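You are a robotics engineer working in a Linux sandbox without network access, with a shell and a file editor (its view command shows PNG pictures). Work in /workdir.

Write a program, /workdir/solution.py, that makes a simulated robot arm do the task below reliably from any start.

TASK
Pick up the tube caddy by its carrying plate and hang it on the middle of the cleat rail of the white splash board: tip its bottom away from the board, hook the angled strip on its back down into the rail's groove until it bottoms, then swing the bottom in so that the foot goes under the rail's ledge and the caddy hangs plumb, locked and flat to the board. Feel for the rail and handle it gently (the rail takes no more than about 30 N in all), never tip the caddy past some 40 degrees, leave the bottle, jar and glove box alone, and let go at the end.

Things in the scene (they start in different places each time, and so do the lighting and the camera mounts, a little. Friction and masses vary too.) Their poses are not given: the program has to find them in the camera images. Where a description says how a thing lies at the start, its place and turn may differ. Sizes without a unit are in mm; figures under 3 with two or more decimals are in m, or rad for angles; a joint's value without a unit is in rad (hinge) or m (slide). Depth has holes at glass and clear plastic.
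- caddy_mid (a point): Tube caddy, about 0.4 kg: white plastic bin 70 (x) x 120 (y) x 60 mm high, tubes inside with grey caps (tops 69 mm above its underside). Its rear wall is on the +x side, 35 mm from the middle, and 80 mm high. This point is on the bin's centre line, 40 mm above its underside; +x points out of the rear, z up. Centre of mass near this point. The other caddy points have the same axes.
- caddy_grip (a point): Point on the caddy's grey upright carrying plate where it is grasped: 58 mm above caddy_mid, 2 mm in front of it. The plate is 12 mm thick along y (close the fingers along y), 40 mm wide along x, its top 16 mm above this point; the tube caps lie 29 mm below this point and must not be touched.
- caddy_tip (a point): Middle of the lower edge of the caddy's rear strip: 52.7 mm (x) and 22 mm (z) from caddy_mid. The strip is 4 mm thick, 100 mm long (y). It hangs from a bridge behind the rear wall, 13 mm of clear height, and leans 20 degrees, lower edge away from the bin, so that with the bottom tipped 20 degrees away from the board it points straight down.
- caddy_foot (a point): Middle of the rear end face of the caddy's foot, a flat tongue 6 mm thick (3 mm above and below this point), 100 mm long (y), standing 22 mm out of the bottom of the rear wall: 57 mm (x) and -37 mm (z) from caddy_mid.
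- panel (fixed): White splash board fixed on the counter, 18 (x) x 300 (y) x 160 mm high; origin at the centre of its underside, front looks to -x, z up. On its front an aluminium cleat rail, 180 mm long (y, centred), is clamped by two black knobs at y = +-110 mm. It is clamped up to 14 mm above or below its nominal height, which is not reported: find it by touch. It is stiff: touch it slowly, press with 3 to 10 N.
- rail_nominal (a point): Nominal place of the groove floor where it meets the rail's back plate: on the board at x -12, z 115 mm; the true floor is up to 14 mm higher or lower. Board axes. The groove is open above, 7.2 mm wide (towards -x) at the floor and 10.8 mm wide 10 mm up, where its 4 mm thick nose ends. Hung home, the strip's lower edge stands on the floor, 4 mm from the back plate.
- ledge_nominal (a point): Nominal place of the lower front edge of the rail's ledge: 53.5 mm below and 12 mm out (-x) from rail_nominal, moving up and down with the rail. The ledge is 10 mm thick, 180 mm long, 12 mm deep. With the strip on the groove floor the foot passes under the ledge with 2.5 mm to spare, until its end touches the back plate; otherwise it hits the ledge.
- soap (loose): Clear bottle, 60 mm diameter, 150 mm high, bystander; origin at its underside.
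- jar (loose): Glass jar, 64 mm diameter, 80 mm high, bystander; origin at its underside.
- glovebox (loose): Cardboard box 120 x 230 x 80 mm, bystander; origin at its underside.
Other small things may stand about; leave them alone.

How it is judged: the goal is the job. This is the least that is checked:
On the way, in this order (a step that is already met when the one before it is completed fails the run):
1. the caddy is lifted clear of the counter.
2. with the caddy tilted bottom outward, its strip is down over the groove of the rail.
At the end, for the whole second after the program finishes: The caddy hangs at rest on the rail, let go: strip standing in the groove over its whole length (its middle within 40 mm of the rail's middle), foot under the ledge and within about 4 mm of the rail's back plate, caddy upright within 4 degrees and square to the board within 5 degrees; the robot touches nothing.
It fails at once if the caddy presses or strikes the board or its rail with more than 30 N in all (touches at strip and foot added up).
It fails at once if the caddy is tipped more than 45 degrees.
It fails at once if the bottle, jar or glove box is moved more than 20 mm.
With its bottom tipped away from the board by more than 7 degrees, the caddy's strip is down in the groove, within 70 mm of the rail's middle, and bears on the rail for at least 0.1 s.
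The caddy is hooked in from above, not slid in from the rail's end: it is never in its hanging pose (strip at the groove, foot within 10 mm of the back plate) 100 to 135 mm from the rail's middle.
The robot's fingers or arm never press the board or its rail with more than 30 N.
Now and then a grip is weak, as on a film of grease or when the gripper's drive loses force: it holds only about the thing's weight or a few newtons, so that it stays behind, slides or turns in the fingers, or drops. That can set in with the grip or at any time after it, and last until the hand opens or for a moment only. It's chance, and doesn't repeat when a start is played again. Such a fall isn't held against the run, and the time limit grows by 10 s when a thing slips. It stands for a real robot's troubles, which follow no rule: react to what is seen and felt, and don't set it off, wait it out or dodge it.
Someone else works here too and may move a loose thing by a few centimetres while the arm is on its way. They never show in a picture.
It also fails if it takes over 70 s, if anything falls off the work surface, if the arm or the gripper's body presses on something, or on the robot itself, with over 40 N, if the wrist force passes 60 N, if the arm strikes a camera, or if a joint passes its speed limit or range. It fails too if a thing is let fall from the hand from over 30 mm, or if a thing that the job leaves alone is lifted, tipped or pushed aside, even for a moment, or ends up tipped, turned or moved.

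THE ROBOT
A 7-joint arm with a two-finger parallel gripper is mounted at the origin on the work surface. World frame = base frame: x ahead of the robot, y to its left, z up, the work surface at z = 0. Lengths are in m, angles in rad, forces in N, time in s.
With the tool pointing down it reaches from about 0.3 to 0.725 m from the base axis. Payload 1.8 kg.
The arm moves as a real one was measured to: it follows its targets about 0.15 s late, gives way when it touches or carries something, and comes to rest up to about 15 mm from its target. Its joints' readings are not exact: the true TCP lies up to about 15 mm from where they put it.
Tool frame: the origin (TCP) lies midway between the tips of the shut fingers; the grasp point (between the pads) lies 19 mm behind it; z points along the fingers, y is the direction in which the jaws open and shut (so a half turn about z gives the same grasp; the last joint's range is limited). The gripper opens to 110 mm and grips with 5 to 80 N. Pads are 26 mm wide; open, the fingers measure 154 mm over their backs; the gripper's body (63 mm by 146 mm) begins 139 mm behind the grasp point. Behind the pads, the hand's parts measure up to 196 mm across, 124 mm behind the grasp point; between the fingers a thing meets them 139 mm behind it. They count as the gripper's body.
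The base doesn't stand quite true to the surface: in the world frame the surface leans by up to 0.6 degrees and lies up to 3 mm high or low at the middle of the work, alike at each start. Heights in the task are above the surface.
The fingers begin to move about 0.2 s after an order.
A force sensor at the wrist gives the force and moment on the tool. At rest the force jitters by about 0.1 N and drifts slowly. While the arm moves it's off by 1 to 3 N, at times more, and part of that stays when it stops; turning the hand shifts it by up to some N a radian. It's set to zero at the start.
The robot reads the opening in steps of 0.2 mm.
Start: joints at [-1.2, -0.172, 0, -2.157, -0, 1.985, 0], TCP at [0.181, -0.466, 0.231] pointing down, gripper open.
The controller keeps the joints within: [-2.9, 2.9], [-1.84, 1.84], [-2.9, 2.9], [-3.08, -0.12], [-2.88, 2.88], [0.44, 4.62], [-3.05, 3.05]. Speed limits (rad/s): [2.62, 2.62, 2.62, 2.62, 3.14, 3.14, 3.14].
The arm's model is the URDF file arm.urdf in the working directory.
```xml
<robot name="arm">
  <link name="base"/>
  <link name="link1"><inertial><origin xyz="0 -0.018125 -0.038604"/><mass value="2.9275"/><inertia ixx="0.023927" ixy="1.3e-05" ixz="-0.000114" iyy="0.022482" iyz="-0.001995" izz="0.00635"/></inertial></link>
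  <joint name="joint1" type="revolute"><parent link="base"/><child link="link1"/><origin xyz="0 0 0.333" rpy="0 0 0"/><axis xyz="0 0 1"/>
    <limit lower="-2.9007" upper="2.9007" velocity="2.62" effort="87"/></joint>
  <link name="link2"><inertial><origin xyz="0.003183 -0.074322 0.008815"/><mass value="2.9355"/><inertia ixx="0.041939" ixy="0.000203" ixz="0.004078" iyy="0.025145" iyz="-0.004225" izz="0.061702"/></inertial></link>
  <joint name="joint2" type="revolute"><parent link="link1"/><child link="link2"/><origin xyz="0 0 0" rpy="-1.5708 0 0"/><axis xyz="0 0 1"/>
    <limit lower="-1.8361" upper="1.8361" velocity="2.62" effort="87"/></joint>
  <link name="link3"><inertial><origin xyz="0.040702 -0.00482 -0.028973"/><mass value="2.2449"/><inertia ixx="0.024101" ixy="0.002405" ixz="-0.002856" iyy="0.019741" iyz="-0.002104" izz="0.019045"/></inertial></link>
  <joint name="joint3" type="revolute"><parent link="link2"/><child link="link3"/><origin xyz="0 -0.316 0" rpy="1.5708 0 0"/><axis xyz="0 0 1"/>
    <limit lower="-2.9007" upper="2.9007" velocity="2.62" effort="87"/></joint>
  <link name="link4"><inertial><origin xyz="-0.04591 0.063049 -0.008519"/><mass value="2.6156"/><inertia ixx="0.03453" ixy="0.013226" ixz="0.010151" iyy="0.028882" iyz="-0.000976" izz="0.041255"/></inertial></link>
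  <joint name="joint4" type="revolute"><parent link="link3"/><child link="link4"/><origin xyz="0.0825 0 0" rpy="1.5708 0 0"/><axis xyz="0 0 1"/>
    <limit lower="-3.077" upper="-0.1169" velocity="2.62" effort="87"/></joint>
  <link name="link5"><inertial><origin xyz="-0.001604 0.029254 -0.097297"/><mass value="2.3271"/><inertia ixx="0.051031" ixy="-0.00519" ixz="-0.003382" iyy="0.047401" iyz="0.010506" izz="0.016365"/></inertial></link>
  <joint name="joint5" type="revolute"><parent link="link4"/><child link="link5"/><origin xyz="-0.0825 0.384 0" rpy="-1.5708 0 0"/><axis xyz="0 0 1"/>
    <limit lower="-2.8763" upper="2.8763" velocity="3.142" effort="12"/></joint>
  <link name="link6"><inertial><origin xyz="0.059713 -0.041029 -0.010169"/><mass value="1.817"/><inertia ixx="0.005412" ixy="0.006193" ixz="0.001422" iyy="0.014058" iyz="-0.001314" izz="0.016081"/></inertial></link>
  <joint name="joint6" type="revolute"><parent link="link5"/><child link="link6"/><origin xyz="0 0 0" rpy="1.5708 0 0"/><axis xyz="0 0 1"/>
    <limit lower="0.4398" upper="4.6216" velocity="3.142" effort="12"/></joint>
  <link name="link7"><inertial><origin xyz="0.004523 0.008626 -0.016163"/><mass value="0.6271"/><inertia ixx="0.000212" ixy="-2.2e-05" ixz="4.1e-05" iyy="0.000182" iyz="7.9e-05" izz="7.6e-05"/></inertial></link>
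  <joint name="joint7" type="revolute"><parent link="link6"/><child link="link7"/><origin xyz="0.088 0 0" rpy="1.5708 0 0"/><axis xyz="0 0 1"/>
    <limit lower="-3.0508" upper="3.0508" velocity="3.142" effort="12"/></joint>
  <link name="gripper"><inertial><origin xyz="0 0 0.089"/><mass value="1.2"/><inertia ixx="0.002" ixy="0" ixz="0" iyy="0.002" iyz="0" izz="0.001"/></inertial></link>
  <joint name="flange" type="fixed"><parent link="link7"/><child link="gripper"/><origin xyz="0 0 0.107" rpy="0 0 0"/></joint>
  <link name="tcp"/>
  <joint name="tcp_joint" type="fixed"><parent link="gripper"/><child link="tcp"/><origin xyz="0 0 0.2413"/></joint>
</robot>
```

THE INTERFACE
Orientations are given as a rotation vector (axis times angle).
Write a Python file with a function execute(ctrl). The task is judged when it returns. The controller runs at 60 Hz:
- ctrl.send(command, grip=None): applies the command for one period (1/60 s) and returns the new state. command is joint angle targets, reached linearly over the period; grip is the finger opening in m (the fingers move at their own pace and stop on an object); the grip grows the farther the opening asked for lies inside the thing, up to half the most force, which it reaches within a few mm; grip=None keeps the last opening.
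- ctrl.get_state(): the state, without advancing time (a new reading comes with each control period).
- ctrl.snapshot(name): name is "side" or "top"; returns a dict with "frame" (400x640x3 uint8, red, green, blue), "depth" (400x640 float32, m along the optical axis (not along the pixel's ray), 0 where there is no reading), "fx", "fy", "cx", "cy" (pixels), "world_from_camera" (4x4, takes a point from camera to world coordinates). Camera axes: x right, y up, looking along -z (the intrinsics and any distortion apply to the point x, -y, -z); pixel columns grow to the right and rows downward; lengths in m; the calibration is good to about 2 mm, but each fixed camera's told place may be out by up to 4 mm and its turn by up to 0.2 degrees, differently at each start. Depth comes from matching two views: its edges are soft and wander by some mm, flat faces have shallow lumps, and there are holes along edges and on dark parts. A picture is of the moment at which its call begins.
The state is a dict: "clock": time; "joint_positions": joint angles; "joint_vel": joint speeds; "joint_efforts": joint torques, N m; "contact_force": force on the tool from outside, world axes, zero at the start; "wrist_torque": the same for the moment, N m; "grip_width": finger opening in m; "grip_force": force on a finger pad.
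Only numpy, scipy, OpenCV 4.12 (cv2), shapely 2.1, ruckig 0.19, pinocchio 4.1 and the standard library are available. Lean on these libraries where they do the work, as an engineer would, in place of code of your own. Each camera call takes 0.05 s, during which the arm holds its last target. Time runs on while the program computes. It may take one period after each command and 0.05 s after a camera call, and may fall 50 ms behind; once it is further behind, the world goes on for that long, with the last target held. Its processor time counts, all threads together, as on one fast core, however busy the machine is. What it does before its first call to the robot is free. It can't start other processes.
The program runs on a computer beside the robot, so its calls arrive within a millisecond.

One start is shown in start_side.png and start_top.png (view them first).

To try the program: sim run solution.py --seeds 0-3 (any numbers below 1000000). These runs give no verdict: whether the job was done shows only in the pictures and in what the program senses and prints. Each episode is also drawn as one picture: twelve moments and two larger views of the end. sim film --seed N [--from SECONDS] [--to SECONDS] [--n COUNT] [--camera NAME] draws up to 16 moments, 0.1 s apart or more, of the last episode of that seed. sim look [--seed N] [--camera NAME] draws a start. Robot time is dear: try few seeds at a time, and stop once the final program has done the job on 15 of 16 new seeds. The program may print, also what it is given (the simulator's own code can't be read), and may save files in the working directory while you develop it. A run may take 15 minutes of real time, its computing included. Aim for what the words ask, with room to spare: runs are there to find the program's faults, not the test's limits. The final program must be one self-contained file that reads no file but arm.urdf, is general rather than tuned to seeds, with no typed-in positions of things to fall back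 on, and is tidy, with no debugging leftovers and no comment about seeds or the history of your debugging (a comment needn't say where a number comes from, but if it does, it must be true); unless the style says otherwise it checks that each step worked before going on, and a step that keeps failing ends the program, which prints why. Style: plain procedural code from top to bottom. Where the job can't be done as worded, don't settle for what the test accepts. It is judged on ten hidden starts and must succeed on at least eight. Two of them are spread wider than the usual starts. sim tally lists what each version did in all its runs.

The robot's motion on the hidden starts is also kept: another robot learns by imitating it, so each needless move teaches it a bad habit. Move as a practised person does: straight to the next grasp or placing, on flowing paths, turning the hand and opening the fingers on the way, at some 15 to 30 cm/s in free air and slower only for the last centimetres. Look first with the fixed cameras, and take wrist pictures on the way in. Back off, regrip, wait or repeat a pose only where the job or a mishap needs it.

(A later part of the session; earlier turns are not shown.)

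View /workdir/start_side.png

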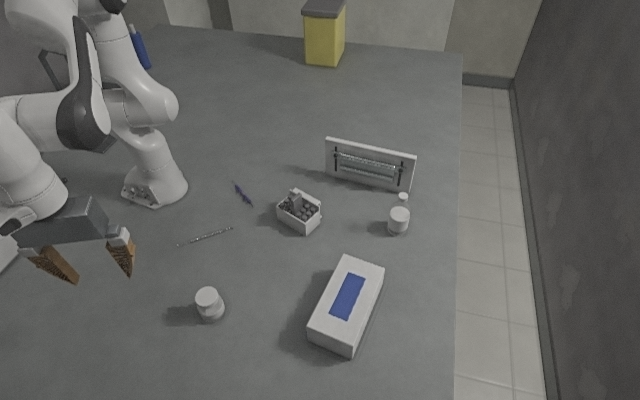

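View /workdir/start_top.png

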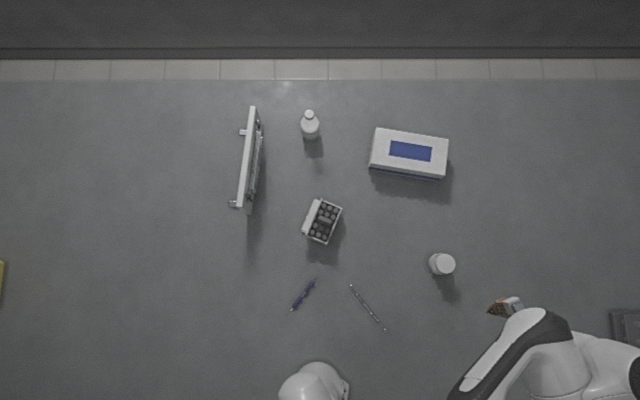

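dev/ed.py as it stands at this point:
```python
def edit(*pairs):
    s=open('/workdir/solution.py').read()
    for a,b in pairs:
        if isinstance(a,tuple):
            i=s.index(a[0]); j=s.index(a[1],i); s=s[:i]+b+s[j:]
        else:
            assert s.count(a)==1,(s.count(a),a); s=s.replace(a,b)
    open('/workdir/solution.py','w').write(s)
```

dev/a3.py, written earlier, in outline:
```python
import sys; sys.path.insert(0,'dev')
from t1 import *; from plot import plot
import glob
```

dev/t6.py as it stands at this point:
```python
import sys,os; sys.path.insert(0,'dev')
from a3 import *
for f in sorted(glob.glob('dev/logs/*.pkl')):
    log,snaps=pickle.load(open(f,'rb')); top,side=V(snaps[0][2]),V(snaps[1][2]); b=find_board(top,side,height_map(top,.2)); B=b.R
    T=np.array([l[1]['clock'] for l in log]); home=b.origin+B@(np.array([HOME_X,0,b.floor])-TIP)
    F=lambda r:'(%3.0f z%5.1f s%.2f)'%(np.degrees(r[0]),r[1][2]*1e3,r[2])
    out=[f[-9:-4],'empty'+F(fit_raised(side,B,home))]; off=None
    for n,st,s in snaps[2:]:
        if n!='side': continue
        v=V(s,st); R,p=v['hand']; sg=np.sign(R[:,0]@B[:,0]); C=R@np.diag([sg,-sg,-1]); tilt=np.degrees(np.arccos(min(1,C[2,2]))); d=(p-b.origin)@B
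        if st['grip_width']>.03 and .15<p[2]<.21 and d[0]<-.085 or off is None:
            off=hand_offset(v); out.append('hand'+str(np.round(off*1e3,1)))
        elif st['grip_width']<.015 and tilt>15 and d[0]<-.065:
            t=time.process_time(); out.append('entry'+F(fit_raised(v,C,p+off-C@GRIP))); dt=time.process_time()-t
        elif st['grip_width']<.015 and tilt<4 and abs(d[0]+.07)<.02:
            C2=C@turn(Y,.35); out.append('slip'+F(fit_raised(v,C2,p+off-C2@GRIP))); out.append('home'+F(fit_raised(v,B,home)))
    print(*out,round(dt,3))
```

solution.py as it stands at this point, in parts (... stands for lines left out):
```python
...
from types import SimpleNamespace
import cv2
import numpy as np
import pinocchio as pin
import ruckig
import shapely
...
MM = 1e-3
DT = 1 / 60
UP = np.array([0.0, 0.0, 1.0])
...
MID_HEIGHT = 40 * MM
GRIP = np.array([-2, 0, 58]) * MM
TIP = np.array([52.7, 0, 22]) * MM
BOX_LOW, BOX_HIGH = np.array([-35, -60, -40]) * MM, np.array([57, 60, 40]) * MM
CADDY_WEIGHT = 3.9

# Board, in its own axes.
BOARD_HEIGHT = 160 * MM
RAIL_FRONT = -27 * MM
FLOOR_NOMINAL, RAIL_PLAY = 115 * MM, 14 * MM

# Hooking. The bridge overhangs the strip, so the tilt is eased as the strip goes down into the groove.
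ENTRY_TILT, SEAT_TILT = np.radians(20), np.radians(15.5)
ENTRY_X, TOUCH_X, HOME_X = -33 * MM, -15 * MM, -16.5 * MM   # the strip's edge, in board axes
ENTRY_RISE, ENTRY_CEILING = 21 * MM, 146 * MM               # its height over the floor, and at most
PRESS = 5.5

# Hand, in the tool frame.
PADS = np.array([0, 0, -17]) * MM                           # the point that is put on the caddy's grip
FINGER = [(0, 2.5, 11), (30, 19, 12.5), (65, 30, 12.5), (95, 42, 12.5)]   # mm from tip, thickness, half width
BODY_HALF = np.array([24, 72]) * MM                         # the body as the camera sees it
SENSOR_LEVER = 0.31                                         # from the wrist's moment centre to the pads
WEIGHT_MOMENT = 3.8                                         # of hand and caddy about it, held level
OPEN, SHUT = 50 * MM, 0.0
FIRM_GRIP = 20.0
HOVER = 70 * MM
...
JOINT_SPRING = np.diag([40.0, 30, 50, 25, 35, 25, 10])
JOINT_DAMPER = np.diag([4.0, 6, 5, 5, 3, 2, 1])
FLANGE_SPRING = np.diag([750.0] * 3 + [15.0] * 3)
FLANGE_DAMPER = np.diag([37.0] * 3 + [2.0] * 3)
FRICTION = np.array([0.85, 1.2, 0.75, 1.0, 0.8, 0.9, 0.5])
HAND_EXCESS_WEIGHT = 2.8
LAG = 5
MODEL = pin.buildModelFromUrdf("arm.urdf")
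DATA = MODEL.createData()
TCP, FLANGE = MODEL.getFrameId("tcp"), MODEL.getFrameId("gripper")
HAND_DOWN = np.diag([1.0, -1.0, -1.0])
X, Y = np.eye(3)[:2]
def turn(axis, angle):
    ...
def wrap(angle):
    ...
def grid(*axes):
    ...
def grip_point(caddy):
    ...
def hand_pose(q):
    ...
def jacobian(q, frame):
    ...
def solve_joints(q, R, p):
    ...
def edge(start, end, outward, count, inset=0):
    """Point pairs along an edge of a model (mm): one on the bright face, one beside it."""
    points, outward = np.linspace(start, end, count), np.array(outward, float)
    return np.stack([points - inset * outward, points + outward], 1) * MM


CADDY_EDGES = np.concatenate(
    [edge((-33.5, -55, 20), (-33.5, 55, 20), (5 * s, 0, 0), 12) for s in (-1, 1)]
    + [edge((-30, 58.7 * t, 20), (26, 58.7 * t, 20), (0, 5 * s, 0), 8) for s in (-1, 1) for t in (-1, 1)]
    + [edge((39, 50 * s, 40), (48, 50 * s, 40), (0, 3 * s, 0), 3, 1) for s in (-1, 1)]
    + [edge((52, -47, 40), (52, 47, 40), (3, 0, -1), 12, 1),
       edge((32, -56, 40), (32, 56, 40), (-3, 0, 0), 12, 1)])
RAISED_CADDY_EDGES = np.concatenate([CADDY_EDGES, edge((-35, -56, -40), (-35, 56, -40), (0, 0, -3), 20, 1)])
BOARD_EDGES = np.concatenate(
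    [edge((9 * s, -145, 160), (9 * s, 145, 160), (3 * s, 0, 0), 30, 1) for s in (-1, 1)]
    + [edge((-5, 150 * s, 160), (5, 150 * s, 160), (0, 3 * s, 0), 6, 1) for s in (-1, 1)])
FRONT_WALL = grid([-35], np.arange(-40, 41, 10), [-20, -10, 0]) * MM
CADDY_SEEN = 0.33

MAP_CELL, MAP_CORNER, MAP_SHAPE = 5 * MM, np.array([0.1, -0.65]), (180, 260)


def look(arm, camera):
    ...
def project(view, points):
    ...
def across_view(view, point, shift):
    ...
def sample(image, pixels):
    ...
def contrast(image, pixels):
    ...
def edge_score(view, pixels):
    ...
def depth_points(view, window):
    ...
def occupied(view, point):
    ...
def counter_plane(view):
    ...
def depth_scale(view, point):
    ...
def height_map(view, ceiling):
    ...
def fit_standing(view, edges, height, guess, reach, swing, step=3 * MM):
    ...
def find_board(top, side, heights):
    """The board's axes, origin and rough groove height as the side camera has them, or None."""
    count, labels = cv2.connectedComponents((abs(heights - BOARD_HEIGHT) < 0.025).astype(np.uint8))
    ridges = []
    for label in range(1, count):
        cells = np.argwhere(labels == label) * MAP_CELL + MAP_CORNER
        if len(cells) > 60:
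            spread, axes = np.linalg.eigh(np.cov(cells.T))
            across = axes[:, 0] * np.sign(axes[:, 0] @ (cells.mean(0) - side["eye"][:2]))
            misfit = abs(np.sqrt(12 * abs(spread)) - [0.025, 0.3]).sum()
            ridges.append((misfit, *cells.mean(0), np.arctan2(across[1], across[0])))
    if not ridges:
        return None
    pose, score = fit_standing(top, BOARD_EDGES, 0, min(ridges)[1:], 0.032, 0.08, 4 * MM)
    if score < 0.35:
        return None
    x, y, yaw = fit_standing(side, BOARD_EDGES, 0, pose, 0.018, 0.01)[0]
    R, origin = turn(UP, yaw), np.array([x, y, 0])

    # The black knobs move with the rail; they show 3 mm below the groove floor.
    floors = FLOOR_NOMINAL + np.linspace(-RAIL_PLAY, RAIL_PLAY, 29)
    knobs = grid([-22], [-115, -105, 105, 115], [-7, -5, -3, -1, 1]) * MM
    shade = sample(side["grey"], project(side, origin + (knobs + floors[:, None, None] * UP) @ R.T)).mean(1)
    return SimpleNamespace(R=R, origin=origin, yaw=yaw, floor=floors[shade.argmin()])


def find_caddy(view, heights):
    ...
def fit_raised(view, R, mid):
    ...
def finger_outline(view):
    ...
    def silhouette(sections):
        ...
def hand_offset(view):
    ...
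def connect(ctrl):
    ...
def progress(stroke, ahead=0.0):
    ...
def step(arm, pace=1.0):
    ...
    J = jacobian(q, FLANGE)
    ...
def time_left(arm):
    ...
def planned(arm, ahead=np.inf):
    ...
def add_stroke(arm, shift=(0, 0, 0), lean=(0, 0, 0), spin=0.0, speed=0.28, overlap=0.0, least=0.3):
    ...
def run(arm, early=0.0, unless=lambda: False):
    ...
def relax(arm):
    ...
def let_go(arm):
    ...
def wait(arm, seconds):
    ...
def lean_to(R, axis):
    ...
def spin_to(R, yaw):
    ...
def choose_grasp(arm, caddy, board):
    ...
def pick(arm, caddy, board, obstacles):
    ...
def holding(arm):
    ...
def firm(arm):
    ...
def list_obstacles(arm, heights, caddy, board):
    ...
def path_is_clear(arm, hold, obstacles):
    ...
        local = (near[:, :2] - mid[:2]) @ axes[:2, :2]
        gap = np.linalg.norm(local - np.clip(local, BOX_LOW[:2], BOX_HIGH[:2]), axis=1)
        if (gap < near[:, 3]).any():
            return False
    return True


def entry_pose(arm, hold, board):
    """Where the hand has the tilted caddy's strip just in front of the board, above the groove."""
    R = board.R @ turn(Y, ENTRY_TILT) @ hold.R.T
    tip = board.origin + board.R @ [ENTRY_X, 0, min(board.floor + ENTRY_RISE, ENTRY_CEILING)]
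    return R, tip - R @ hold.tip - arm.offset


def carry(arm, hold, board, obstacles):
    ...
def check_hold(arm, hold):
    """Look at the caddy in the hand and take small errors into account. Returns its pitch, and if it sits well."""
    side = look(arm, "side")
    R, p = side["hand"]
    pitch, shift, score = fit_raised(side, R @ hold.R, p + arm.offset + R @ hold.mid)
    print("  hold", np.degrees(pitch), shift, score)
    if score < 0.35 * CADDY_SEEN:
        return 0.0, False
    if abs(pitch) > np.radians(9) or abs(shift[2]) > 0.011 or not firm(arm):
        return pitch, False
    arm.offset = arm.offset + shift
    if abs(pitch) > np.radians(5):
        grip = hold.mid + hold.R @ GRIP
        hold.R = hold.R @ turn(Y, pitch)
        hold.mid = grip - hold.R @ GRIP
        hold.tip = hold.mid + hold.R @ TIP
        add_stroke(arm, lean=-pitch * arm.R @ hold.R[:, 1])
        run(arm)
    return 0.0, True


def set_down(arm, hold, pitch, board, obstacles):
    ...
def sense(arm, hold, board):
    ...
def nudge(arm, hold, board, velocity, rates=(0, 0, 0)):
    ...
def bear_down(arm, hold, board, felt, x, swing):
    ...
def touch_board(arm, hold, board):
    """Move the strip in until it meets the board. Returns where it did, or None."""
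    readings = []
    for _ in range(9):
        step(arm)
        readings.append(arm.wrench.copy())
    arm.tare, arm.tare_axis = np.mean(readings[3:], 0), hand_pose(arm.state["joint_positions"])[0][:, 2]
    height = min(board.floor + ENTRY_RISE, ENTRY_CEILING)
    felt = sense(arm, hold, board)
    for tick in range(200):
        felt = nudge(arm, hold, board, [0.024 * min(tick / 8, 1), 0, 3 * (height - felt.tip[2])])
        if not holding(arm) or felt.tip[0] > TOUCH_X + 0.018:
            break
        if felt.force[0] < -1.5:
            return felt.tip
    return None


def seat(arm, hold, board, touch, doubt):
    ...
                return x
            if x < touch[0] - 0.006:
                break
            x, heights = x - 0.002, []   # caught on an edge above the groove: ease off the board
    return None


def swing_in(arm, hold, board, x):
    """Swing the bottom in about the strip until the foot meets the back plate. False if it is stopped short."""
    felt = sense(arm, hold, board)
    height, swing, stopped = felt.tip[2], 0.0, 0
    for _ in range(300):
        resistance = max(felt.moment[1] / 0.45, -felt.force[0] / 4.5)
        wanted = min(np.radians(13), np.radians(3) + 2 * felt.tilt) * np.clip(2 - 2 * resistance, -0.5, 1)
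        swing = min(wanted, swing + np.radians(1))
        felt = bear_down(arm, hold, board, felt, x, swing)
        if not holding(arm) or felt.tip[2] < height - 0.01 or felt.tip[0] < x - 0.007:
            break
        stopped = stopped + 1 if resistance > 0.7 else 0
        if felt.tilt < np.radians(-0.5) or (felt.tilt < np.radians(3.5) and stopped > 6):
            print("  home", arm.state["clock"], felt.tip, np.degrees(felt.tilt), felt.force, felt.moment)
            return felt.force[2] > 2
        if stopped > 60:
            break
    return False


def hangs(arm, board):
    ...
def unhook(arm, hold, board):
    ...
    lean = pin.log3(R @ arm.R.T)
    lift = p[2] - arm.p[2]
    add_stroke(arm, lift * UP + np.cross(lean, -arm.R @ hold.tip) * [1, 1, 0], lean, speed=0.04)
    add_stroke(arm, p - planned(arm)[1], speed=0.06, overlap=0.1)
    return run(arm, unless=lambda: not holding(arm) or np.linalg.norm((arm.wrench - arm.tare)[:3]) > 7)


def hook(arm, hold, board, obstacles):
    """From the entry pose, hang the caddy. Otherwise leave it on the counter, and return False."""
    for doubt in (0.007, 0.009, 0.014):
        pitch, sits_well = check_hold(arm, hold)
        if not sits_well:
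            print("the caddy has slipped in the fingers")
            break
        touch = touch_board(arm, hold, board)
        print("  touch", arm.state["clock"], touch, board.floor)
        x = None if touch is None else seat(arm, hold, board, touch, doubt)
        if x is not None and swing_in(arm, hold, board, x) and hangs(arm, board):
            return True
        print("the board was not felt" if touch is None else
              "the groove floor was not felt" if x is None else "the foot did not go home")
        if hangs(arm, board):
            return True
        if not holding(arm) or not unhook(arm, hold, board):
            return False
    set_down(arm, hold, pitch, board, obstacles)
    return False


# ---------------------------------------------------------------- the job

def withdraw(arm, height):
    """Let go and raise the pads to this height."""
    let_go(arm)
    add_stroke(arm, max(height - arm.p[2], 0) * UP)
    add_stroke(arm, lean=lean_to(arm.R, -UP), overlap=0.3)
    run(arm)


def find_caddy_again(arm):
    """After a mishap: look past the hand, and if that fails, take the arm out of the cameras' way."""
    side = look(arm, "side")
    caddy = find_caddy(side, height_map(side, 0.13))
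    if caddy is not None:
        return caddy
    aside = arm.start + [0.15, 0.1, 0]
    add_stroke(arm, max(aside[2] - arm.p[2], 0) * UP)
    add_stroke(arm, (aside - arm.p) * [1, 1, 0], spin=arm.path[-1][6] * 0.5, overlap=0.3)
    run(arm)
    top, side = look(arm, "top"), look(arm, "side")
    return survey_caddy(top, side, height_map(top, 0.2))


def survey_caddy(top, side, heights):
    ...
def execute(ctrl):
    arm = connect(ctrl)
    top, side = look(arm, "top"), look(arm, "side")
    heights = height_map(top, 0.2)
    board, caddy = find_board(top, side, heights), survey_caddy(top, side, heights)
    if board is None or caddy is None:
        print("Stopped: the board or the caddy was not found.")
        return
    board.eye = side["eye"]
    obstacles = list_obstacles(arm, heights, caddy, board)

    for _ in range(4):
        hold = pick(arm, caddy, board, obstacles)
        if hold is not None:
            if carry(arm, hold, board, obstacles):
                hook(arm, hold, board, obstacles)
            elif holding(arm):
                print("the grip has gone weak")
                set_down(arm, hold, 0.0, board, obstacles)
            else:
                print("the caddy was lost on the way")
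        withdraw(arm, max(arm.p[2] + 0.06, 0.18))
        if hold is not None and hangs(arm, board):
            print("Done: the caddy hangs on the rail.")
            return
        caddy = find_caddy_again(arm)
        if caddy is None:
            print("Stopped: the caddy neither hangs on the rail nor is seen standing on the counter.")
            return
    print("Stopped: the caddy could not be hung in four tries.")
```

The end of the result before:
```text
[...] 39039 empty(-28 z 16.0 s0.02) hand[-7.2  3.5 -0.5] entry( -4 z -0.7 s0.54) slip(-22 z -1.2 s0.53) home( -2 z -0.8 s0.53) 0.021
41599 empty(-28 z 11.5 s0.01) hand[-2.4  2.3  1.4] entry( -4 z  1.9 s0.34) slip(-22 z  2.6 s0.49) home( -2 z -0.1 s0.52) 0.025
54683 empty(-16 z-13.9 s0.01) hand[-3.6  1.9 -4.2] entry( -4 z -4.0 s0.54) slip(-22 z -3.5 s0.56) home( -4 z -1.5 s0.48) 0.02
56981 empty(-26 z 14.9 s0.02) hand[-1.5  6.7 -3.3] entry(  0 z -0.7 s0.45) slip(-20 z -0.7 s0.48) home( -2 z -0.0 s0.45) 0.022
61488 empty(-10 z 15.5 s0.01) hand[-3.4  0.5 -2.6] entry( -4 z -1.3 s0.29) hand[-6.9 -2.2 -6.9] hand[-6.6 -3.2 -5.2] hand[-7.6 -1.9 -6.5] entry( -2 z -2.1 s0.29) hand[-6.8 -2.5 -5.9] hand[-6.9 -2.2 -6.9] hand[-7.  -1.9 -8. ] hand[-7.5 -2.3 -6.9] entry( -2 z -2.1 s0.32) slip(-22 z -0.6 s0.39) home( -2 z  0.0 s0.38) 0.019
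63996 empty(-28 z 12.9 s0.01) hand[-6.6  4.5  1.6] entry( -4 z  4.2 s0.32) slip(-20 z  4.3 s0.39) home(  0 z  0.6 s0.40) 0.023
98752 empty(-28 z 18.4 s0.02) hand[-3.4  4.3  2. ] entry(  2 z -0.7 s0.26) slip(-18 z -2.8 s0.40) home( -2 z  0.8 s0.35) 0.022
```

```bash
cd /workdir; python3 - <<'E'
import sys; sys.path.insert(0,'dev')
from ed import edit
edit(
(("    if abs(pitch) > np.radians(5):\n        grip","    return 0.0, True"),""),
("abs(pitch) > np.radians(9) or","abs(pitch) > np.radians(7) or"),
("FRONT_WALL = grid([-35], np.arange(-40, 41, 10), [-20, -10, 0]) * MM","FRONT_WALL = grid([-31], np.arange(-40, 41, 10), [-20, -10, 0]) * MM   # soft depth shows it a little deep"),
("for doubt in (0.007, 0.009, 0.014):","for doubt in (0.007, 0.014):"),
(("def withdraw","def find_caddy_again"),'''def withdraw(arm, board):
    """Let go and raise the fingers clear of the plate, whether the caddy hangs or stands."""
    let_go(arm)
    at_rail = abs((arm.p - board.origin) @ board.R[:, 0]) < 0.11
    height = (board.floor - TIP[2] if at_rail else MID_HEIGHT) + GRIP[2] + HOVER - arm.offset[2]
    add_stroke(arm, max(height - arm.p[2], 0) * UP)
    add_stroke(arm, lean=lean_to(arm.R, -UP), overlap=0.3)
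    run(arm)


'''),
("withdraw(arm, max(arm.p[2] + 0.06, 0.18))","withdraw(arm, board)"),
)
E
cat > dev/fault.py <<'E'

_inner = execute
def execute(ctrl):
    phase, delay, width, length, mask = FAULT
    S = {'t': None, 'over': False}
    f = globals()[phase]
    def hooked(*a):
        if S['t'] is None: S['t'] = ctrl.get_state()['clock'] + delay
        return f(*a)
    globals()[phase] = hooked
    def send(q, g=None):
        t = ctrl.get_state()['clock']; on = S['t'] is not None and S['t'] < t < S['t'] + length and not S['over']
        if on and g > .02: S['over'] = True; on = False
        s = dict(ctrl.send(q, width if on else g))
        if on and not S.get('said') and t > S['t'] + .45: S['said'] = 1; print('  FAULT', t, s['grip_force'], s['grip_width'])
        if on and mask and s['grip_force'] > .1: s['grip_force'] = 40.
        if on and mask and s['grip_force'] <= .1 and t > S['t'] + .5 and s['contact_force'][2] > -1.5 and phase == 'carry': S['over'] = True
        return s
    _inner(SimpleNamespace(send=send, snapshot=ctrl.snapshot, get_state=ctrl.get_state))
E
cat > dev/gof.sh <<'E'
cd /workdir; (cat solution.py dev/tail.py; echo "FAULT = $2"; cat dev/fault.py) > dev/faulty.py; echo "== $2"; sim run dev/faulty.py --seeds $1
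E
bash dev/gof.sh 12 "('touch_board',0.3,0.02,0.3,False)"; bash dev/gof.sh 13 "('carry',0.6,0.0117,99,True)"; bash dev/gof.sh 14 "('seat',0.0,0.0117,99,True)"
```

```text
== ('touch_board',0.3,0.02,0.3,False)
seed 12: ran (19.77 s, 0.16 s of it while the program computed)
  peaks (forces smoothed over 0.04 s; joint_speed as a share of its limit): {'wrist_N': 5.94, 'joint_speed': 0.27}
  printed:
      hover 2.2583 [-0.0076  0.005  -0.006 ] [0. 0. 0.] 0.5980284
      low 3.1417 [ 0.     -0.0007  0.01  ] 0.5443441
      hold 0.0 [-0.007  -0.0024 -0.0005] 0.2577668604249603
      touch 6.575 None 0.111
    the board was not felt
      hangs 16.0 [-0.0109  0.0191  0.0194] 0.11015914070924167
      hangs -4.0 [ 0.0195 -0.007  -0.0106] 0.07948088994937508
      hover 9.075 [-0.0146  0.0038 -0.0068] [0. 0. 0.] 0.35808614
      low 10.0083 [ 0.     -0.0005  0.    ] 0.32582727
      hold 0.0 [-0.0001 -0.0041 -0.0037] 0.26833731496189867
      touch 14.0083 [-0.0128 -0.0014  0.1324] 0.111
      stall 15.3917 [-0.0146 -0.0016  0.1146] 0.10935895254498003 [-0.1039 -0.0184  0.0004]
      home 17.225 [-0.017  -0.002   0.1146] -0.531326367640631 [-1.9486  0.1866  5.8201] [-0.0251  0.1718  0.0111]
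      hangs 2.0 [0.0026 0.0039 0.0029] 0.3531357867257603
      hangs 0.0 [ 0.0013  0.0003 -0.    ] 0.38265114866767125
    Done: the caddy hangs on the rail.
    log 45926
seed 12 drawn, picture: /workdir/pics/film_24_12.png
1 run
== ('carry',0.6,0.0117,99,True)
seed 13: ran (13.81 s, 0.11 s of it while the program computed)
  peaks (forces smoothed over 0.04 s; joint_speed as a share of its limit): {'wrist_N': 6.51, 'joint_speed': 0.43}; upsets: ['caddy was moved 32 mm at 2.0 s']
  printed:
      hover 2.525 [-0.009   0.0038  0.0001] [-0.0176 -0.027   0.    ] 0.49778554
      low 3.6083 [-0.0007  0.0012  0.01  ] 0.44044474
      FAULT 5.1583 4.246606752276421 0.011799
      hold -2.0 [-0.0033 -0.0001  0.0007] 0.4220643993013411
      touch 8.2583 [-0.0154  0.0024  0.1227] 0.10200000000000001
      stall 9.6417 [-0.0186  0.003   0.1011] 0.1022700876739652 [-0.097   0.0302  0.0414]
      home 11.0917 [-0.0198  0.0022  0.0995] 3.4539923538714574 [-2.4331  0.3956  6.2068] [-0.0312  0.334  -0.0243]
      hangs 0.0 [-0.0035 -0.0001  0.0007] 0.4518197979676544
      hangs 0.0 [-0.0035 -0.0001  0.0007] 0.5848063883201415
    Done: the caddy hangs on the rail.
    log 61707
seed 13 drawn, picture: /workdir/pics/film_25_13.png
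1 run
== ('seat',0.0,0.0117,99,True)
seed 14: ran (15.39 s, 0.07 s of it while the program computed)
  peaks (forces smoothed over 0.04 s; joint_speed as a share of its limit): {'wrist_N': 6.16, 'joint_speed': 0.44}
  printed:
      hover 2.325 [-0.0068  0.0001 -0.0064] [ 0.     -0.0006  0.    ] 0.47153884
      low 3.2083 [-0.0005  0.0012 -0.01  ] 0.446894
      hold 2.0 [-0.004  -0.0052 -0.0038] 0.36829580260661304
      touch 8.7083 [-0.0088  0.0047  0.1404] 0.11900000000000001
      FAULT 9.1583 3.9317330718040466 0.011799
      stall 10.225 [-0.0125  0.0052  0.1131] 0.11458967148622207 [-0.1044  0.093   0.0296]
      home 12.6583 [-0.0139  0.0046  0.1132] 3.3631865972463912 [-2.6088  0.2694  6.1772] [-0.0046  0.3949 -0.0007]
      hangs 2.0 [-0.0046  0.0005  0.0016] 0.4930110316573647
      hangs 2.0 [-0.0044 -0.0004  0.0007] 0.5162665636660037
    Done: the caddy hangs on the rail.
    log 51621
seed 14 drawn, picture: /workdir/pics/film_26_14.png
1 run
```

View /workdir/pics/film_24_12.png

```bash
cd /workdir; bash dev/gof.sh 15 "('carry',0.9,0.01185,99,False)"; bash dev/gof.sh 16 "('touch_board',0.0,0.01187,99,True)"; bash dev/gof.sh 17 "('seat',0.5,0.016,0.3,True)"; bash dev/gof.sh 18 "('carry',1.2,0.018,0.3,True)"
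(cat solution.py dev/tail.py; cat <<'E'
_fb=find_board
def find_board(*a):
    b=_fb(*a); print('true',b.floor); b.floor-=.013; return b
E
) > dev/faulty.py; sim run dev/faulty.py --seeds 19
```

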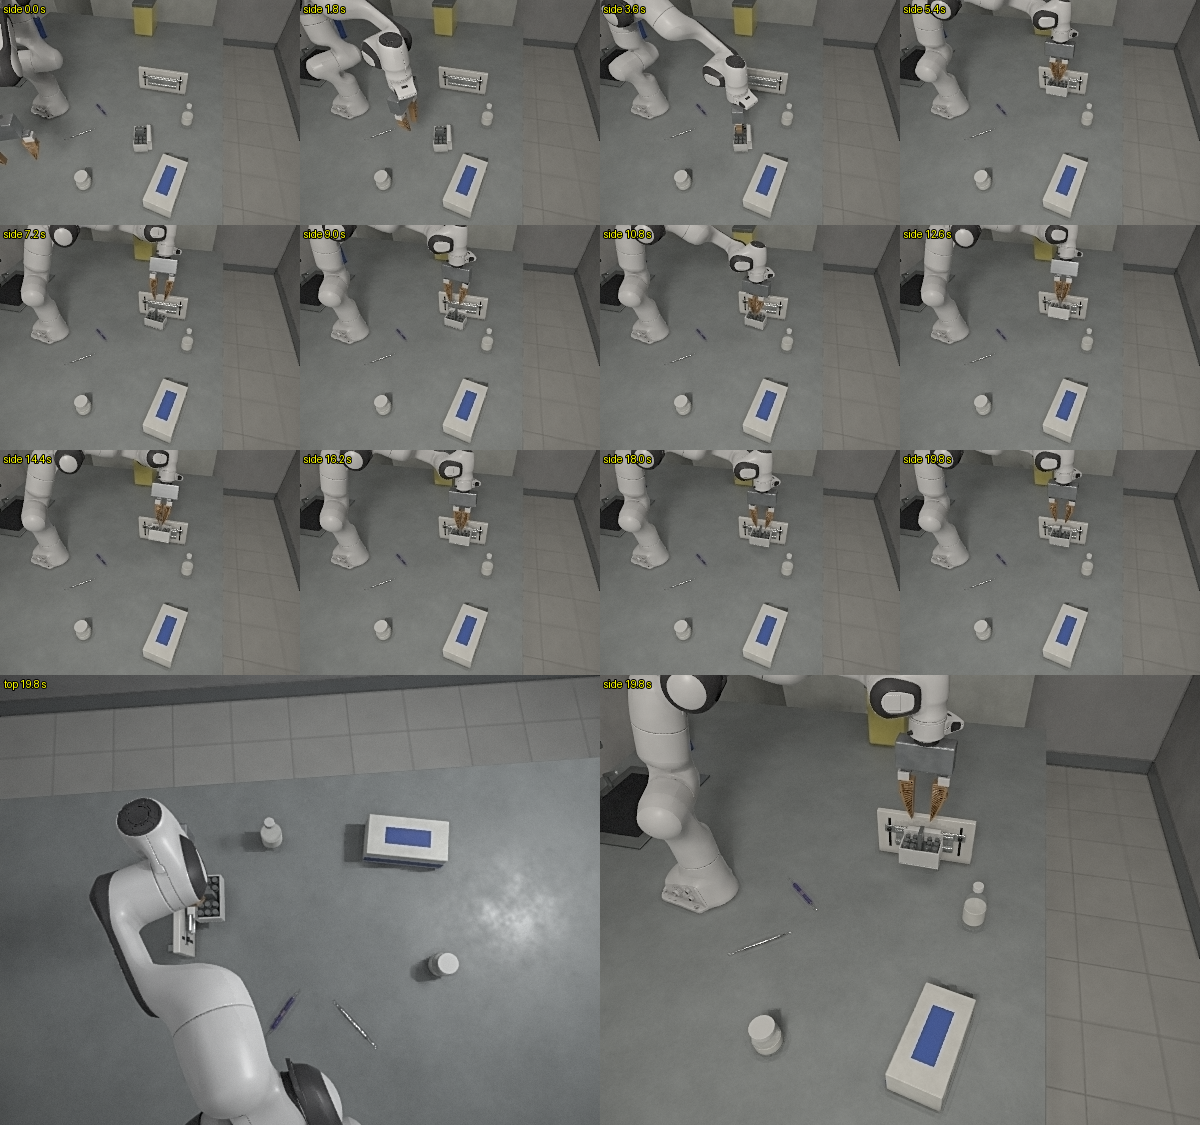

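```text
== ('carry',0.9,0.01185,99,False)
seed 15: ran (18.69 s, 0.14 s of it while the program computed)
  peaks (forces smoothed over 0.04 s; joint_speed as a share of its limit): {'wrist_N': 7.57, 'joint_speed': 0.58}
  printed:
      hover 2.6167 [-0.0091  0.0004 -0.0044] [0. 0. 0.] 0.601908
      low 3.5167 [0. 0. 0.] 0.50165075
      FAULT 5.3667 1.1100688017904758 0.011970000000000001
    the grip has gone weak
      hangs -12.000000000000002 [-0.0001  0.0132  0.0119] 0.004162857966675385
      hover 8.2417 [-0.0082 -0.0004 -0.0039] [-0.0006  0.      0.0133] 0.52565503
      low 9.1917 [ 0.0007  0.     -0.0251] 0.42074424
      hold 2.0 [-0.0022 -0.0006 -0.    ] 0.2821708046077968
      touch 12.8917 [-0.0092  0.0013  0.1382] 0.117
      stall 14.3583 [-0.0102  0.0011  0.116 ] 0.1124269402700339 [-0.1091  0.0658  0.0087]
      home 16.1417 [-0.0118  0.0009  0.1173] 0.05238786131011556 [-0.4176  0.1171  5.5217] [-0.0122  0.344   0.0142]
      hangs 2.0 [0.0005 0.0019 0.0016] 0.41662263522921583
      hangs 2.0 [0. 0. 0.] 0.4593283457994518
    Done: the caddy hangs on the rail.
    log 40282
seed 15 drawn, picture: /workdir/pics/film_27_15.png
1 run
== ('touch_board',0.0,0.01187,99,True)
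seed 16: ran (23.39 s, 0.23 s of it while the program computed)
  peaks (forces smoothed over 0.04 s; joint_speed as a share of its limit): {'wrist_N': 6.11, 'joint_speed': 0.34}; upsets: ['caddy was moved 20 mm at 1.7 s']
  printed:
      hover 2.2083 [-0.0059 -0.0013 -0.0049] [ 0.0194 -0.0034  0.    ] 0.5280062
      low 3.1917 [ 0.    0.   -0.01] 0.4035251
      hold 4.0 [-0.0055 -0.0041 -0.0021] 0.2631554219643562
      FAULT 6.2083 1.5623203106224537 0.011970000000000001
      touch 7.7417 None 0.11800000000000001
    the board was not felt
      hangs -20.0 [-0.0222  0.0084  0.0141] 0.08364729579083768
      hold -20.0 [-0.0092 -0.0109 -0.0071] 0.011515184393156068
    the caddy has slipped in the fingers
      hangs -14.0 [0.0003 0.0145 0.013 ] 0.10027613726896853
      hover 12.4417 [-0.0099 -0.005  -0.0084] [0. 0. 0.] 0.38613176
      low 13.375 [ 0.0005  0.0007 -0.0149] 0.3474776
      hold 0.0 [-0.0005 -0.0019 -0.0015] 0.28992748780531974
      touch 17.275 [-0.0122 -0.0006  0.1392] 0.11800000000000001
      stall 19.175 [-0.014   0.0005  0.1175] 0.11601044297735232 [-0.1263  0.0796 -0.0199]
      home 20.8417 [-0.0171  0.0003  0.1175] 0.5199064068028993 [-2.0594  0.3045  5.488 ] [-0.0419  0.3158  0.0028]
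      hangs 0.0 [-0.0003  0.0009  0.0009] 0.40654411833377696
      hangs 0.0 [0. 0. 0.] 0.4448122086279958
    Done: the caddy hangs on the rail.
    log 16772
seed 16 drawn, picture: /workdir/pics/film_28_16.png
1 run
== ('seat',0.5,0.016,0.3,True)
seed 17: ran (11.04 s, 0.09 s of it while the program computed)
  peaks (forces smoothed over 0.04 s; joint_speed as a share of its limit): {'wrist_N': 5.91, 'joint_speed': 0.33}
  printed:
      hover 2.525 [-0.0069  0.0034 -0.0035] [0. 0. 0.] 0.64614975
      low 3.425 [-0.0005  0.      0.01  ] 0.46433923
      hold 0.0 [-0.0036 -0.0016 -0.0006] 0.4750632790089844
      touch 7.125 [-0.0091  0.0027  0.1283] 0.10700000000000001
    the groove floor was not felt
      hangs 4.0 [-0.0007  0.0029  0.0028] 0.566049651477272
      hangs 0.0 [0. 0. 0.] 0.607918353423416
    Done: the caddy hangs on the rail.
    log 65692
seed 17 drawn, picture: /workdir/pics/film_29_17.png
1 run
== ('carry',1.2,0.018,0.3,True)
seed 18: ran (17.1 s, 0.08 s of it while the program computed)
  peaks (forces smoothed over 0.04 s; joint_speed as a share of its limit): {'wrist_N': 7.05, 'joint_speed': 0.41}; upsets: ['caddy was moved 35 mm at 2.0 s']
  printed:
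      hover 2.2667 [-0.0048  0.0053  0.003 ] [0.0304 0.0166 0.    ] 0.5997139
      low 3.4167 [ 0.     -0.0012  0.    ] 0.3972456
    the caddy was lost on the way
      hangs 6.000000000000001 [-0.0144 -0.0251 -0.0186] 0.00467817430442825
      hover 6.7167 [-0.0086  0.0076 -0.0022] [ 0.      0.     -0.0133] 0.41540802
      low 7.6 [ 0.0005  0.     -0.01  ] 0.350754
      hold 0.0 [-0.0014  0.0004  0.0007] 0.19110275293939305
      touch 11.0 [-0.013   0.0005  0.1464] 0.127
      stall 12.6833 [-0.0145  0.0008  0.129 ] 0.12547310985239984 [-0.1291  0.0675 -0.0073]
      home 14.55 [-0.0165  0.0005  0.1291] -0.5087949094618658 [-1.0364  0.1028  5.8602] [0.0473 0.3172 0.0105]
      hangs 0.0 [-0.0011  0.0005  0.0007] 0.3708980012186325
      hangs 0.0 [-0.0011  0.0005  0.0007] 0.4710658482181298
    Done: the caddy hangs on the rail.
    log 33116
seed 18 drawn, picture: /workdir/pics/film_30_18.png
1 run
seed 19: ran (77.03 s, 0.55 s of it while the program computed)
  peaks (forces smoothed over 0.04 s; joint_speed as a share of its limit): {'wrist_N': 7.58, 'joint_speed': 0.29}
  printed:
    true 0.11
      hover 2.475 [-0.0071  0.0058 -0.0093] [ 0.      0.     -0.0133] 0.55830425
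      low 3.325 [-0.0005 -0.0005  0.01  ] 0.45186645
      hold 0.0 [-0.0021 -0.0037 -0.0029] 0.3398196349931019
      touch 7.3417 [-0.0096  0.001   0.1171] 0.097
      stall 8.875 [-0.0115  0.0004  0.1068] 0.09268812890481977 [-0.0857  0.1026 -0.025 ]
      stall 9.1417 [-0.0116  0.0003  0.1067] 0.09268812890481977 [-0.0657  0.0926 -0.0265]
      stall 9.4083 [-0.0121  0.0001  0.1064] 0.09268812890481977 [ 0.022   0.0693 -0.0229]
      stall 9.675 [-0.0137 -0.0002  0.1063] 0.09268812890481977 [ 0.0623  0.1067 -0.016 ]
    the groove floor was not felt
      hangs 16.0 [0.001  0.0204 0.0188] 0.3582141524066497
      hold 0.0 [0.0007 0.0009 0.0007] 0.3810322145169478
      touch 12.3083 [-0.0083 -0.0009  0.1177] 0.097
      stall 13.8583 [-0.0101 -0.0017  0.1075] 0.09163468704945282 [-0.092   0.1971 -0.0114]
      stall 14.125 [-0.0103 -0.0019  0.1074] 0.09163468704945282 [-0.0311  0.2062 -0.023 ]
      stall 14.3917 [-0.0109 -0.0021  0.1071] 0.09163468704945282 [ 0.0146  0.1379 -0.0394]
      stall 14.6583 [-0.012  -0.0023  0.107 ] 0.09163468704945282 [ 0.0163  0.1634 -0.0104]
    the groove floor was not felt
      hangs 16.0 [0.002  0.0214 0.0195] 0.3850547788321944
      hangs -28.0 [0.0151 0.0217 0.0161] 0.02176012259435574
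      hover 22.0333 [-0.0053  0.0039 -0.0075] [0. 0. 0.] 0.5259208
      low 23.0167 [0. 0. 0.] 0.4370486
      hold 2.0 [-0.0037 -0.0028 -0.0016] 0.3431399877099038
      touch 26.35 [-0.0255  0.0028  0.1177] 0.097
    the groove floor was not felt
      hangs 16.0 [-0.0033  0.0069  0.0074] 0.3593666071452588
      hold 0.0 [0. 0. 0.] 0.3766610389703788
      touch 29.2667 [-0.0259 -0.0003  0.1174] 0.097
    the groove floor was not felt
      hangs 16.0 [-0.0019  0.0028  0.0031] 0.4287384664707734
      hangs -28.0 [0.0151 0.0217 0.0161] 0.024735418994068205
      hover 38.0 [-0.0059  0.0047 -0.0093] [0. 0. 0.] 0.5530804
      low 38.9333 [0.     0.0005 0.    ] 0.45170766
      hold 0.0 [-0.0032 -0.0033 -0.0022] 0.3278396880034829
      touch 42.2833 [-0.0254  0.0023  0.1174] 0.097
    the groove floor was not felt
      hangs 14.0 [-0.0043  0.0059  0.0067] 0.38326550213487015
      hold -4.0 [0. 0. 0.] 0.3934058987510575
      touch 45.9167 [-0.0119 -0.0009  0.1182] 0.097
      stall 47.3833 [-0.0184 -0.0013  0.1017] 0.09448967835911663 [-0.0922  0.1288  0.0695]
      home 51.9667 [-0.0156 -0.0015  0.1062] 3.4029386619363895 [-1.4513  0.2971  5.9435] [-0.0157  0.4823 -0.0085]
      hangs 4.0 [0.0014 0.0091 0.0082] 0.4384393123081222
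    the foot did not go home
      hangs 2.0 [0.0016 0.0085 0.0075] 0.4693659073075174
      hangs -2.0 [ 0.0201  0.0039 -0.0019] 0.003664107197412572
      hover 59.85 [-0.006   0.0054 -0.01  ] [ 0.      0.     -0.0133] 0.55721396
      low 60.8 [0.   0.   0.01] 0.47322008
      hold 2.0 [-0.0024 -0.0054 -0.0044] 0.3510317525594002
      touch 64.15 [-0.027   0.0013  0.1172] 0.097
    the groove floor was not felt
      hangs 16.0 [-0.0031  0.0063  0.0067] 0.38342411764021916
      hold 0.0 [-0.0009 -0.0003 -0.    ] 0.3654495795319781
      touch 66.9 [-0.0271  0.0007  0.118 ] 0.097
    the groove floor was not felt
      hangs 16.0 [-0.0019  0.0028  0.0031] 0.40973116283546746
      hangs -2.0 [ 0.0201  0.0039 -0.0019] 0.003668582183658946
    Stopped: the caddy could not be hung in four tries.
    log 48768
seed 19 drawn, picture: /workdir/pics/film_31_19.png
1 run
```

```bash
cd /workdir; python3 - <<'E'
import sys; sys.path.insert(0,'dev')
from ed import edit
edit(
("ENTRY_RISE, ENTRY_CEILING = 21 * MM, 146 * MM               # its height over the floor, and at most\n","ENTRY_RISE, ENTRY_CEILING = 14 * MM, 146 * MM               # its height over the highest likely floor, and at most\n"),
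("    return SimpleNamespace(R=R, origin=origin, yaw=yaw, floor=floors[shade.argmin()])","    floor = floors[shade.argmin()]\n    return SimpleNamespace(R=R, origin=origin, yaw=yaw, eye=side[\"eye\"], floor=floor,\n                           low=floor - FLOOR_DOUBT, high=floor + FLOOR_DOUBT)"),
("The board's axes, origin and rough groove height as the side camera has them, or None.","The board as the side camera has it, with the heights between which to feel for the groove; or None."),
('    board.eye = side["eye"]\n',""),
("FLOOR_NOMINAL, RAIL_PLAY = 115 * MM, 14 * MM","FLOOR_NOMINAL, RAIL_PLAY, FLOOR_DOUBT = 115 * MM, 14 * MM, 7 * MM"),
("[ENTRY_X, 0, min(board.floor + ENTRY_RISE, ENTRY_CEILING)]","[ENTRY_X, 0, entry_height(board)]"),
("def entry_pose(",'''def entry_height(board):
    return min(board.high + ENTRY_RISE, ENTRY_CEILING)


def entry_pose('''),
("    height = min(board.floor + ENTRY_RISE, ENTRY_CEILING)\n",""),
("3 * (height - felt.tip[2])])","3 * (entry_height(board) - felt.tip[2])])"),
("            return felt.tip\n","            return felt.tip if felt.tip[0] > TOUCH_X - 0.008 else None   # any sooner, it is the rail's nose\n"),
("score < 0.35 * CADDY_SEEN","score < 0.25 * CADDY_SEEN"),
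(("def seat(","def swing_in"),'''def seat(arm, hold, board, touch):
    """Lower the strip until it stands on the groove floor. Returns the floor's height, or None."""
    # What the camera misjudges lies along its line of sight, so the touch also corrects the height.
    ray = (board.origin + BOARD_HEIGHT * UP - board.eye) @ board.R
    error = np.clip((touch[0] - TOUCH_X) * ray[2] / ray[0], -0.008, 0.008)
    x, tilt, eased, heights = touch[0] + HOME_X - TOUCH_X, ENTRY_TILT, 0.0, []
    felt = sense(arm, hold, board)
    for _ in range(420):
        height = felt.tip[2] - error
        if not holding(arm) or height < board.low - 0.003:
            break
        swing = np.radians(7) * (tilt > SEAT_TILT and (height < board.high + 0.007 or felt.force[2] > 3))
        tilt -= swing * DT
        felt = bear_down(arm, hold, board, felt, x - eased, swing)
        heights = heights + [height] if felt.force[2] > 3 and tilt <= SEAT_TILT else []
        square = abs(felt.moment[0]) < 0.13 or len(heights) > 50
        if len(heights) > 15 and heights[-15] - height < 1 * MM and square:
            print("  stall", arm.state["clock"], felt.tip, height, felt.moment)
            if height < board.high:
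                return height
            if eased > 0.005:
                return height if height < FLOOR_NOMINAL + RAIL_PLAY + FLOOR_DOUBT else None
            eased, heights = eased + 0.002, []   # perhaps caught on an edge above the groove: ease off the board
    return None


'''),
("def swing_in(arm, hold, board, x):","def swing_in(arm, hold, board, touch):"),
("    height, swing, stopped = felt.tip[2], 0.0, 0\n","    x, height, swing, stopped = touch[0] + HOME_X - TOUCH_X, felt.tip[2], 0.0, 0\n"),
(("def hook(","# ---------------------------------------------------------------- the job"),'''def hook(arm, hold, board, obstacles):
    """From the entry pose, hang the caddy; failing that, stand it on the counter. The fingers stay shut."""
    for _ in range(2):
        pitch, sits_well = check_hold(arm, hold)
        if not sits_well:
            print("the caddy has slipped in the fingers")
            break
        touch = touch_board(arm, hold, board)
        print("  touch", arm.state["clock"], touch, board.floor)
        floor = None if touch is None else seat(arm, hold, board, touch)
        home = floor is not None and swing_in(arm, hold, board, touch)
        if home and abs(floor - board.floor) > FLOOR_DOUBT:
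            board.floor = floor
        if hangs(arm, board):
            return
        print("the board was not felt" if touch is None else
              "the groove floor was not felt" if floor is None else "the foot did not go home")
        if not holding(arm):
            return
        board.low, board.high = FLOOR_NOMINAL + np.array([-1, 1]) * (RAIL_PLAY + FLOOR_DOUBT / 2)
        if not unhook(arm, hold, board):
            return
    set_down(arm, hold, pitch, board, obstacles)


'''),
)
E
cat > dev/t7.py <<'E'
import sys; sys.path.insert(0,'dev')
from a3 import *
for f in sorted(glob.glob('dev/logs/*.pkl')):
    log,snaps=pickle.load(open(f,'rb')); top,side=V(snaps[0][2]),V(snaps[1][2]); h=height_map(top,.2); b=find_board(top,side,h); c=survey_caddy(top,side,h)
    q=np.array([l[1]['joint_positions'] for l in log]); o=list_obstacles(SimpleNamespace(p=np.array([.18,-.466])),h,c,b); o=o[(o[:,2]>.12)&(o[:,3]>.02)]
    print(f[-9:-4],b.origin[:2].round(2),round(np.degrees(b.yaw)),c[:2].round(2),round(np.degrees(c[2])),((np.r_[c[:2],0]-b.origin)@b.R)[:2].round(2),'bottle',((o[:,:3]-b.origin)@b.R).mean(0)[:2].round(2),len(o),q[:,6].min().round(2),q[:,6].max().round(2),q[:,3].max().round(2),abs(q[:,2]).max().round(2))
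E
OMP_NUM_THREADS=1 python3 dev/t7.py
```

```text
08834 [0.59 0.23] 83 [ 0.58 -0.1 ] 58 [-0.33 -0.03] bottle [-0.12 -0.22] 28 -0.0 2.23 -1.52 0.28
16772 [0.44 0.25] 94 [ 0.44 -0.06] 106 [-0.31  0.03] bottle [-0.27 -0.36] 38 -0.0 2.26 -2.03 0.33
18524 [0.51 0.21] 85 [ 0.48 -0.  ] 72 [-0.21  0.  ] bottle [-0.11 -0.33] 31 -0.0 2.25 -1.92 0.39
26373 [0.66 0.24] 113 [ 0.5  -0.15] 329 [-0.3   0.29] bottle [-0.28  0.02] 37 -1.71 0.26 -1.3 0.22
33116 [0.54 0.26] 86 [ 0.6  -0.21] 43 [-0.46 -0.1 ] bottle [-0.25 -0.23] 40 -0.0 2.25 -1.63 0.22
35727 [0.6  0.12] 84 [ 0.58 -0.24] 221 [-0.36 -0.02] bottle [-0.11 -0.17] 29 -1.09 2.09 -1.78 0.16
36987 [0.58 0.29] 108 [0.65 0.  ] 156 [-0.3   0.02] bottle [-0.33 -0.14] 29 -0.0 1.93 -1.58 0.23
39039 [0.61 0.11] 92 [ 0.53 -0.05] 344 [-0.16  0.09] bottle [-0.09 -0.2 ] 28 -1.54 0.18 -1.74 0.24
40282 [0.52 0.25] 84 [ 0.59 -0.04] 203 [-0.29 -0.09] bottle [-0.18 -0.28] 27 -0.46 2.3 -1.76 0.2
41599 [0.63 0.11] 95 [ 0.58 -0.1 ] 325 [-0.2   0.07] bottle [-0.12 -0.15] 37 -1.6 0.47 -1.67 0.23
45926 [0.59 0.28] 88 [ 0.55 -0.14] 14 [-0.42  0.02] bottle [-0.24 -0.19] 33 -1.2 0.0 -1.43 0.19
48768 [0.64 0.21] 85 [ 0.6 -0.1] 73 [-0.32  0.02] bottle [-0.11 -0.2 ] 28 -0.0 2.13 -1.34 0.26
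51621 [0.48 0.28] 110 [ 0.49 -0.05] 288 [-0.32  0.11] bottle [-0.26 -0.19] 30 -1.52 1.14 -1.96 0.31
54683 [0.56 0.15] 101 [ 0.49 -0.06] 304 [-0.19  0.11] bottle [-0.18 -0.19] 27 -1.62 0.88 -1.94 0.29
56981 [0.52 0.24] 86 [ 0.61 -0.19] 233 [-0.43 -0.12] bottle [-0.17 -0.31] 32 -1.26 2.26 -1.62 0.17
61488 [0.5  0.21] 108 [ 0.43 -0.25] 306 [-0.42  0.21] bottle [-0.27 -0.2 ] 39 -2.08 0.46 -1.96 0.2
61707 [0.45 0.26] 91 [ 0.56 -0.05] 299 [-0.32 -0.1 ] bottle [-0.22 -0.33] 28 -1.22 0.99 -2.05 0.27
63996 [0.52 0.22] 87 [ 0.57 -0.11] 29 [-0.32 -0.06] bottle [-0.13 -0.33] 34 -0.0 2.47 -1.91 0.3
65692 [0.5  0.14] 95 [ 0.59 -0.07] 81 [-0.22 -0.07] bottle [-0.1  -0.24] 34 -0.0 2.05 -1.94 0.27
98752 [0.54 0.34] 90 [ 0.43 -0.3 ] 100 [-0.64  0.11] bottle [-0.31 -0.25] 33 -0.0 2.29 -1.53 0.22
```

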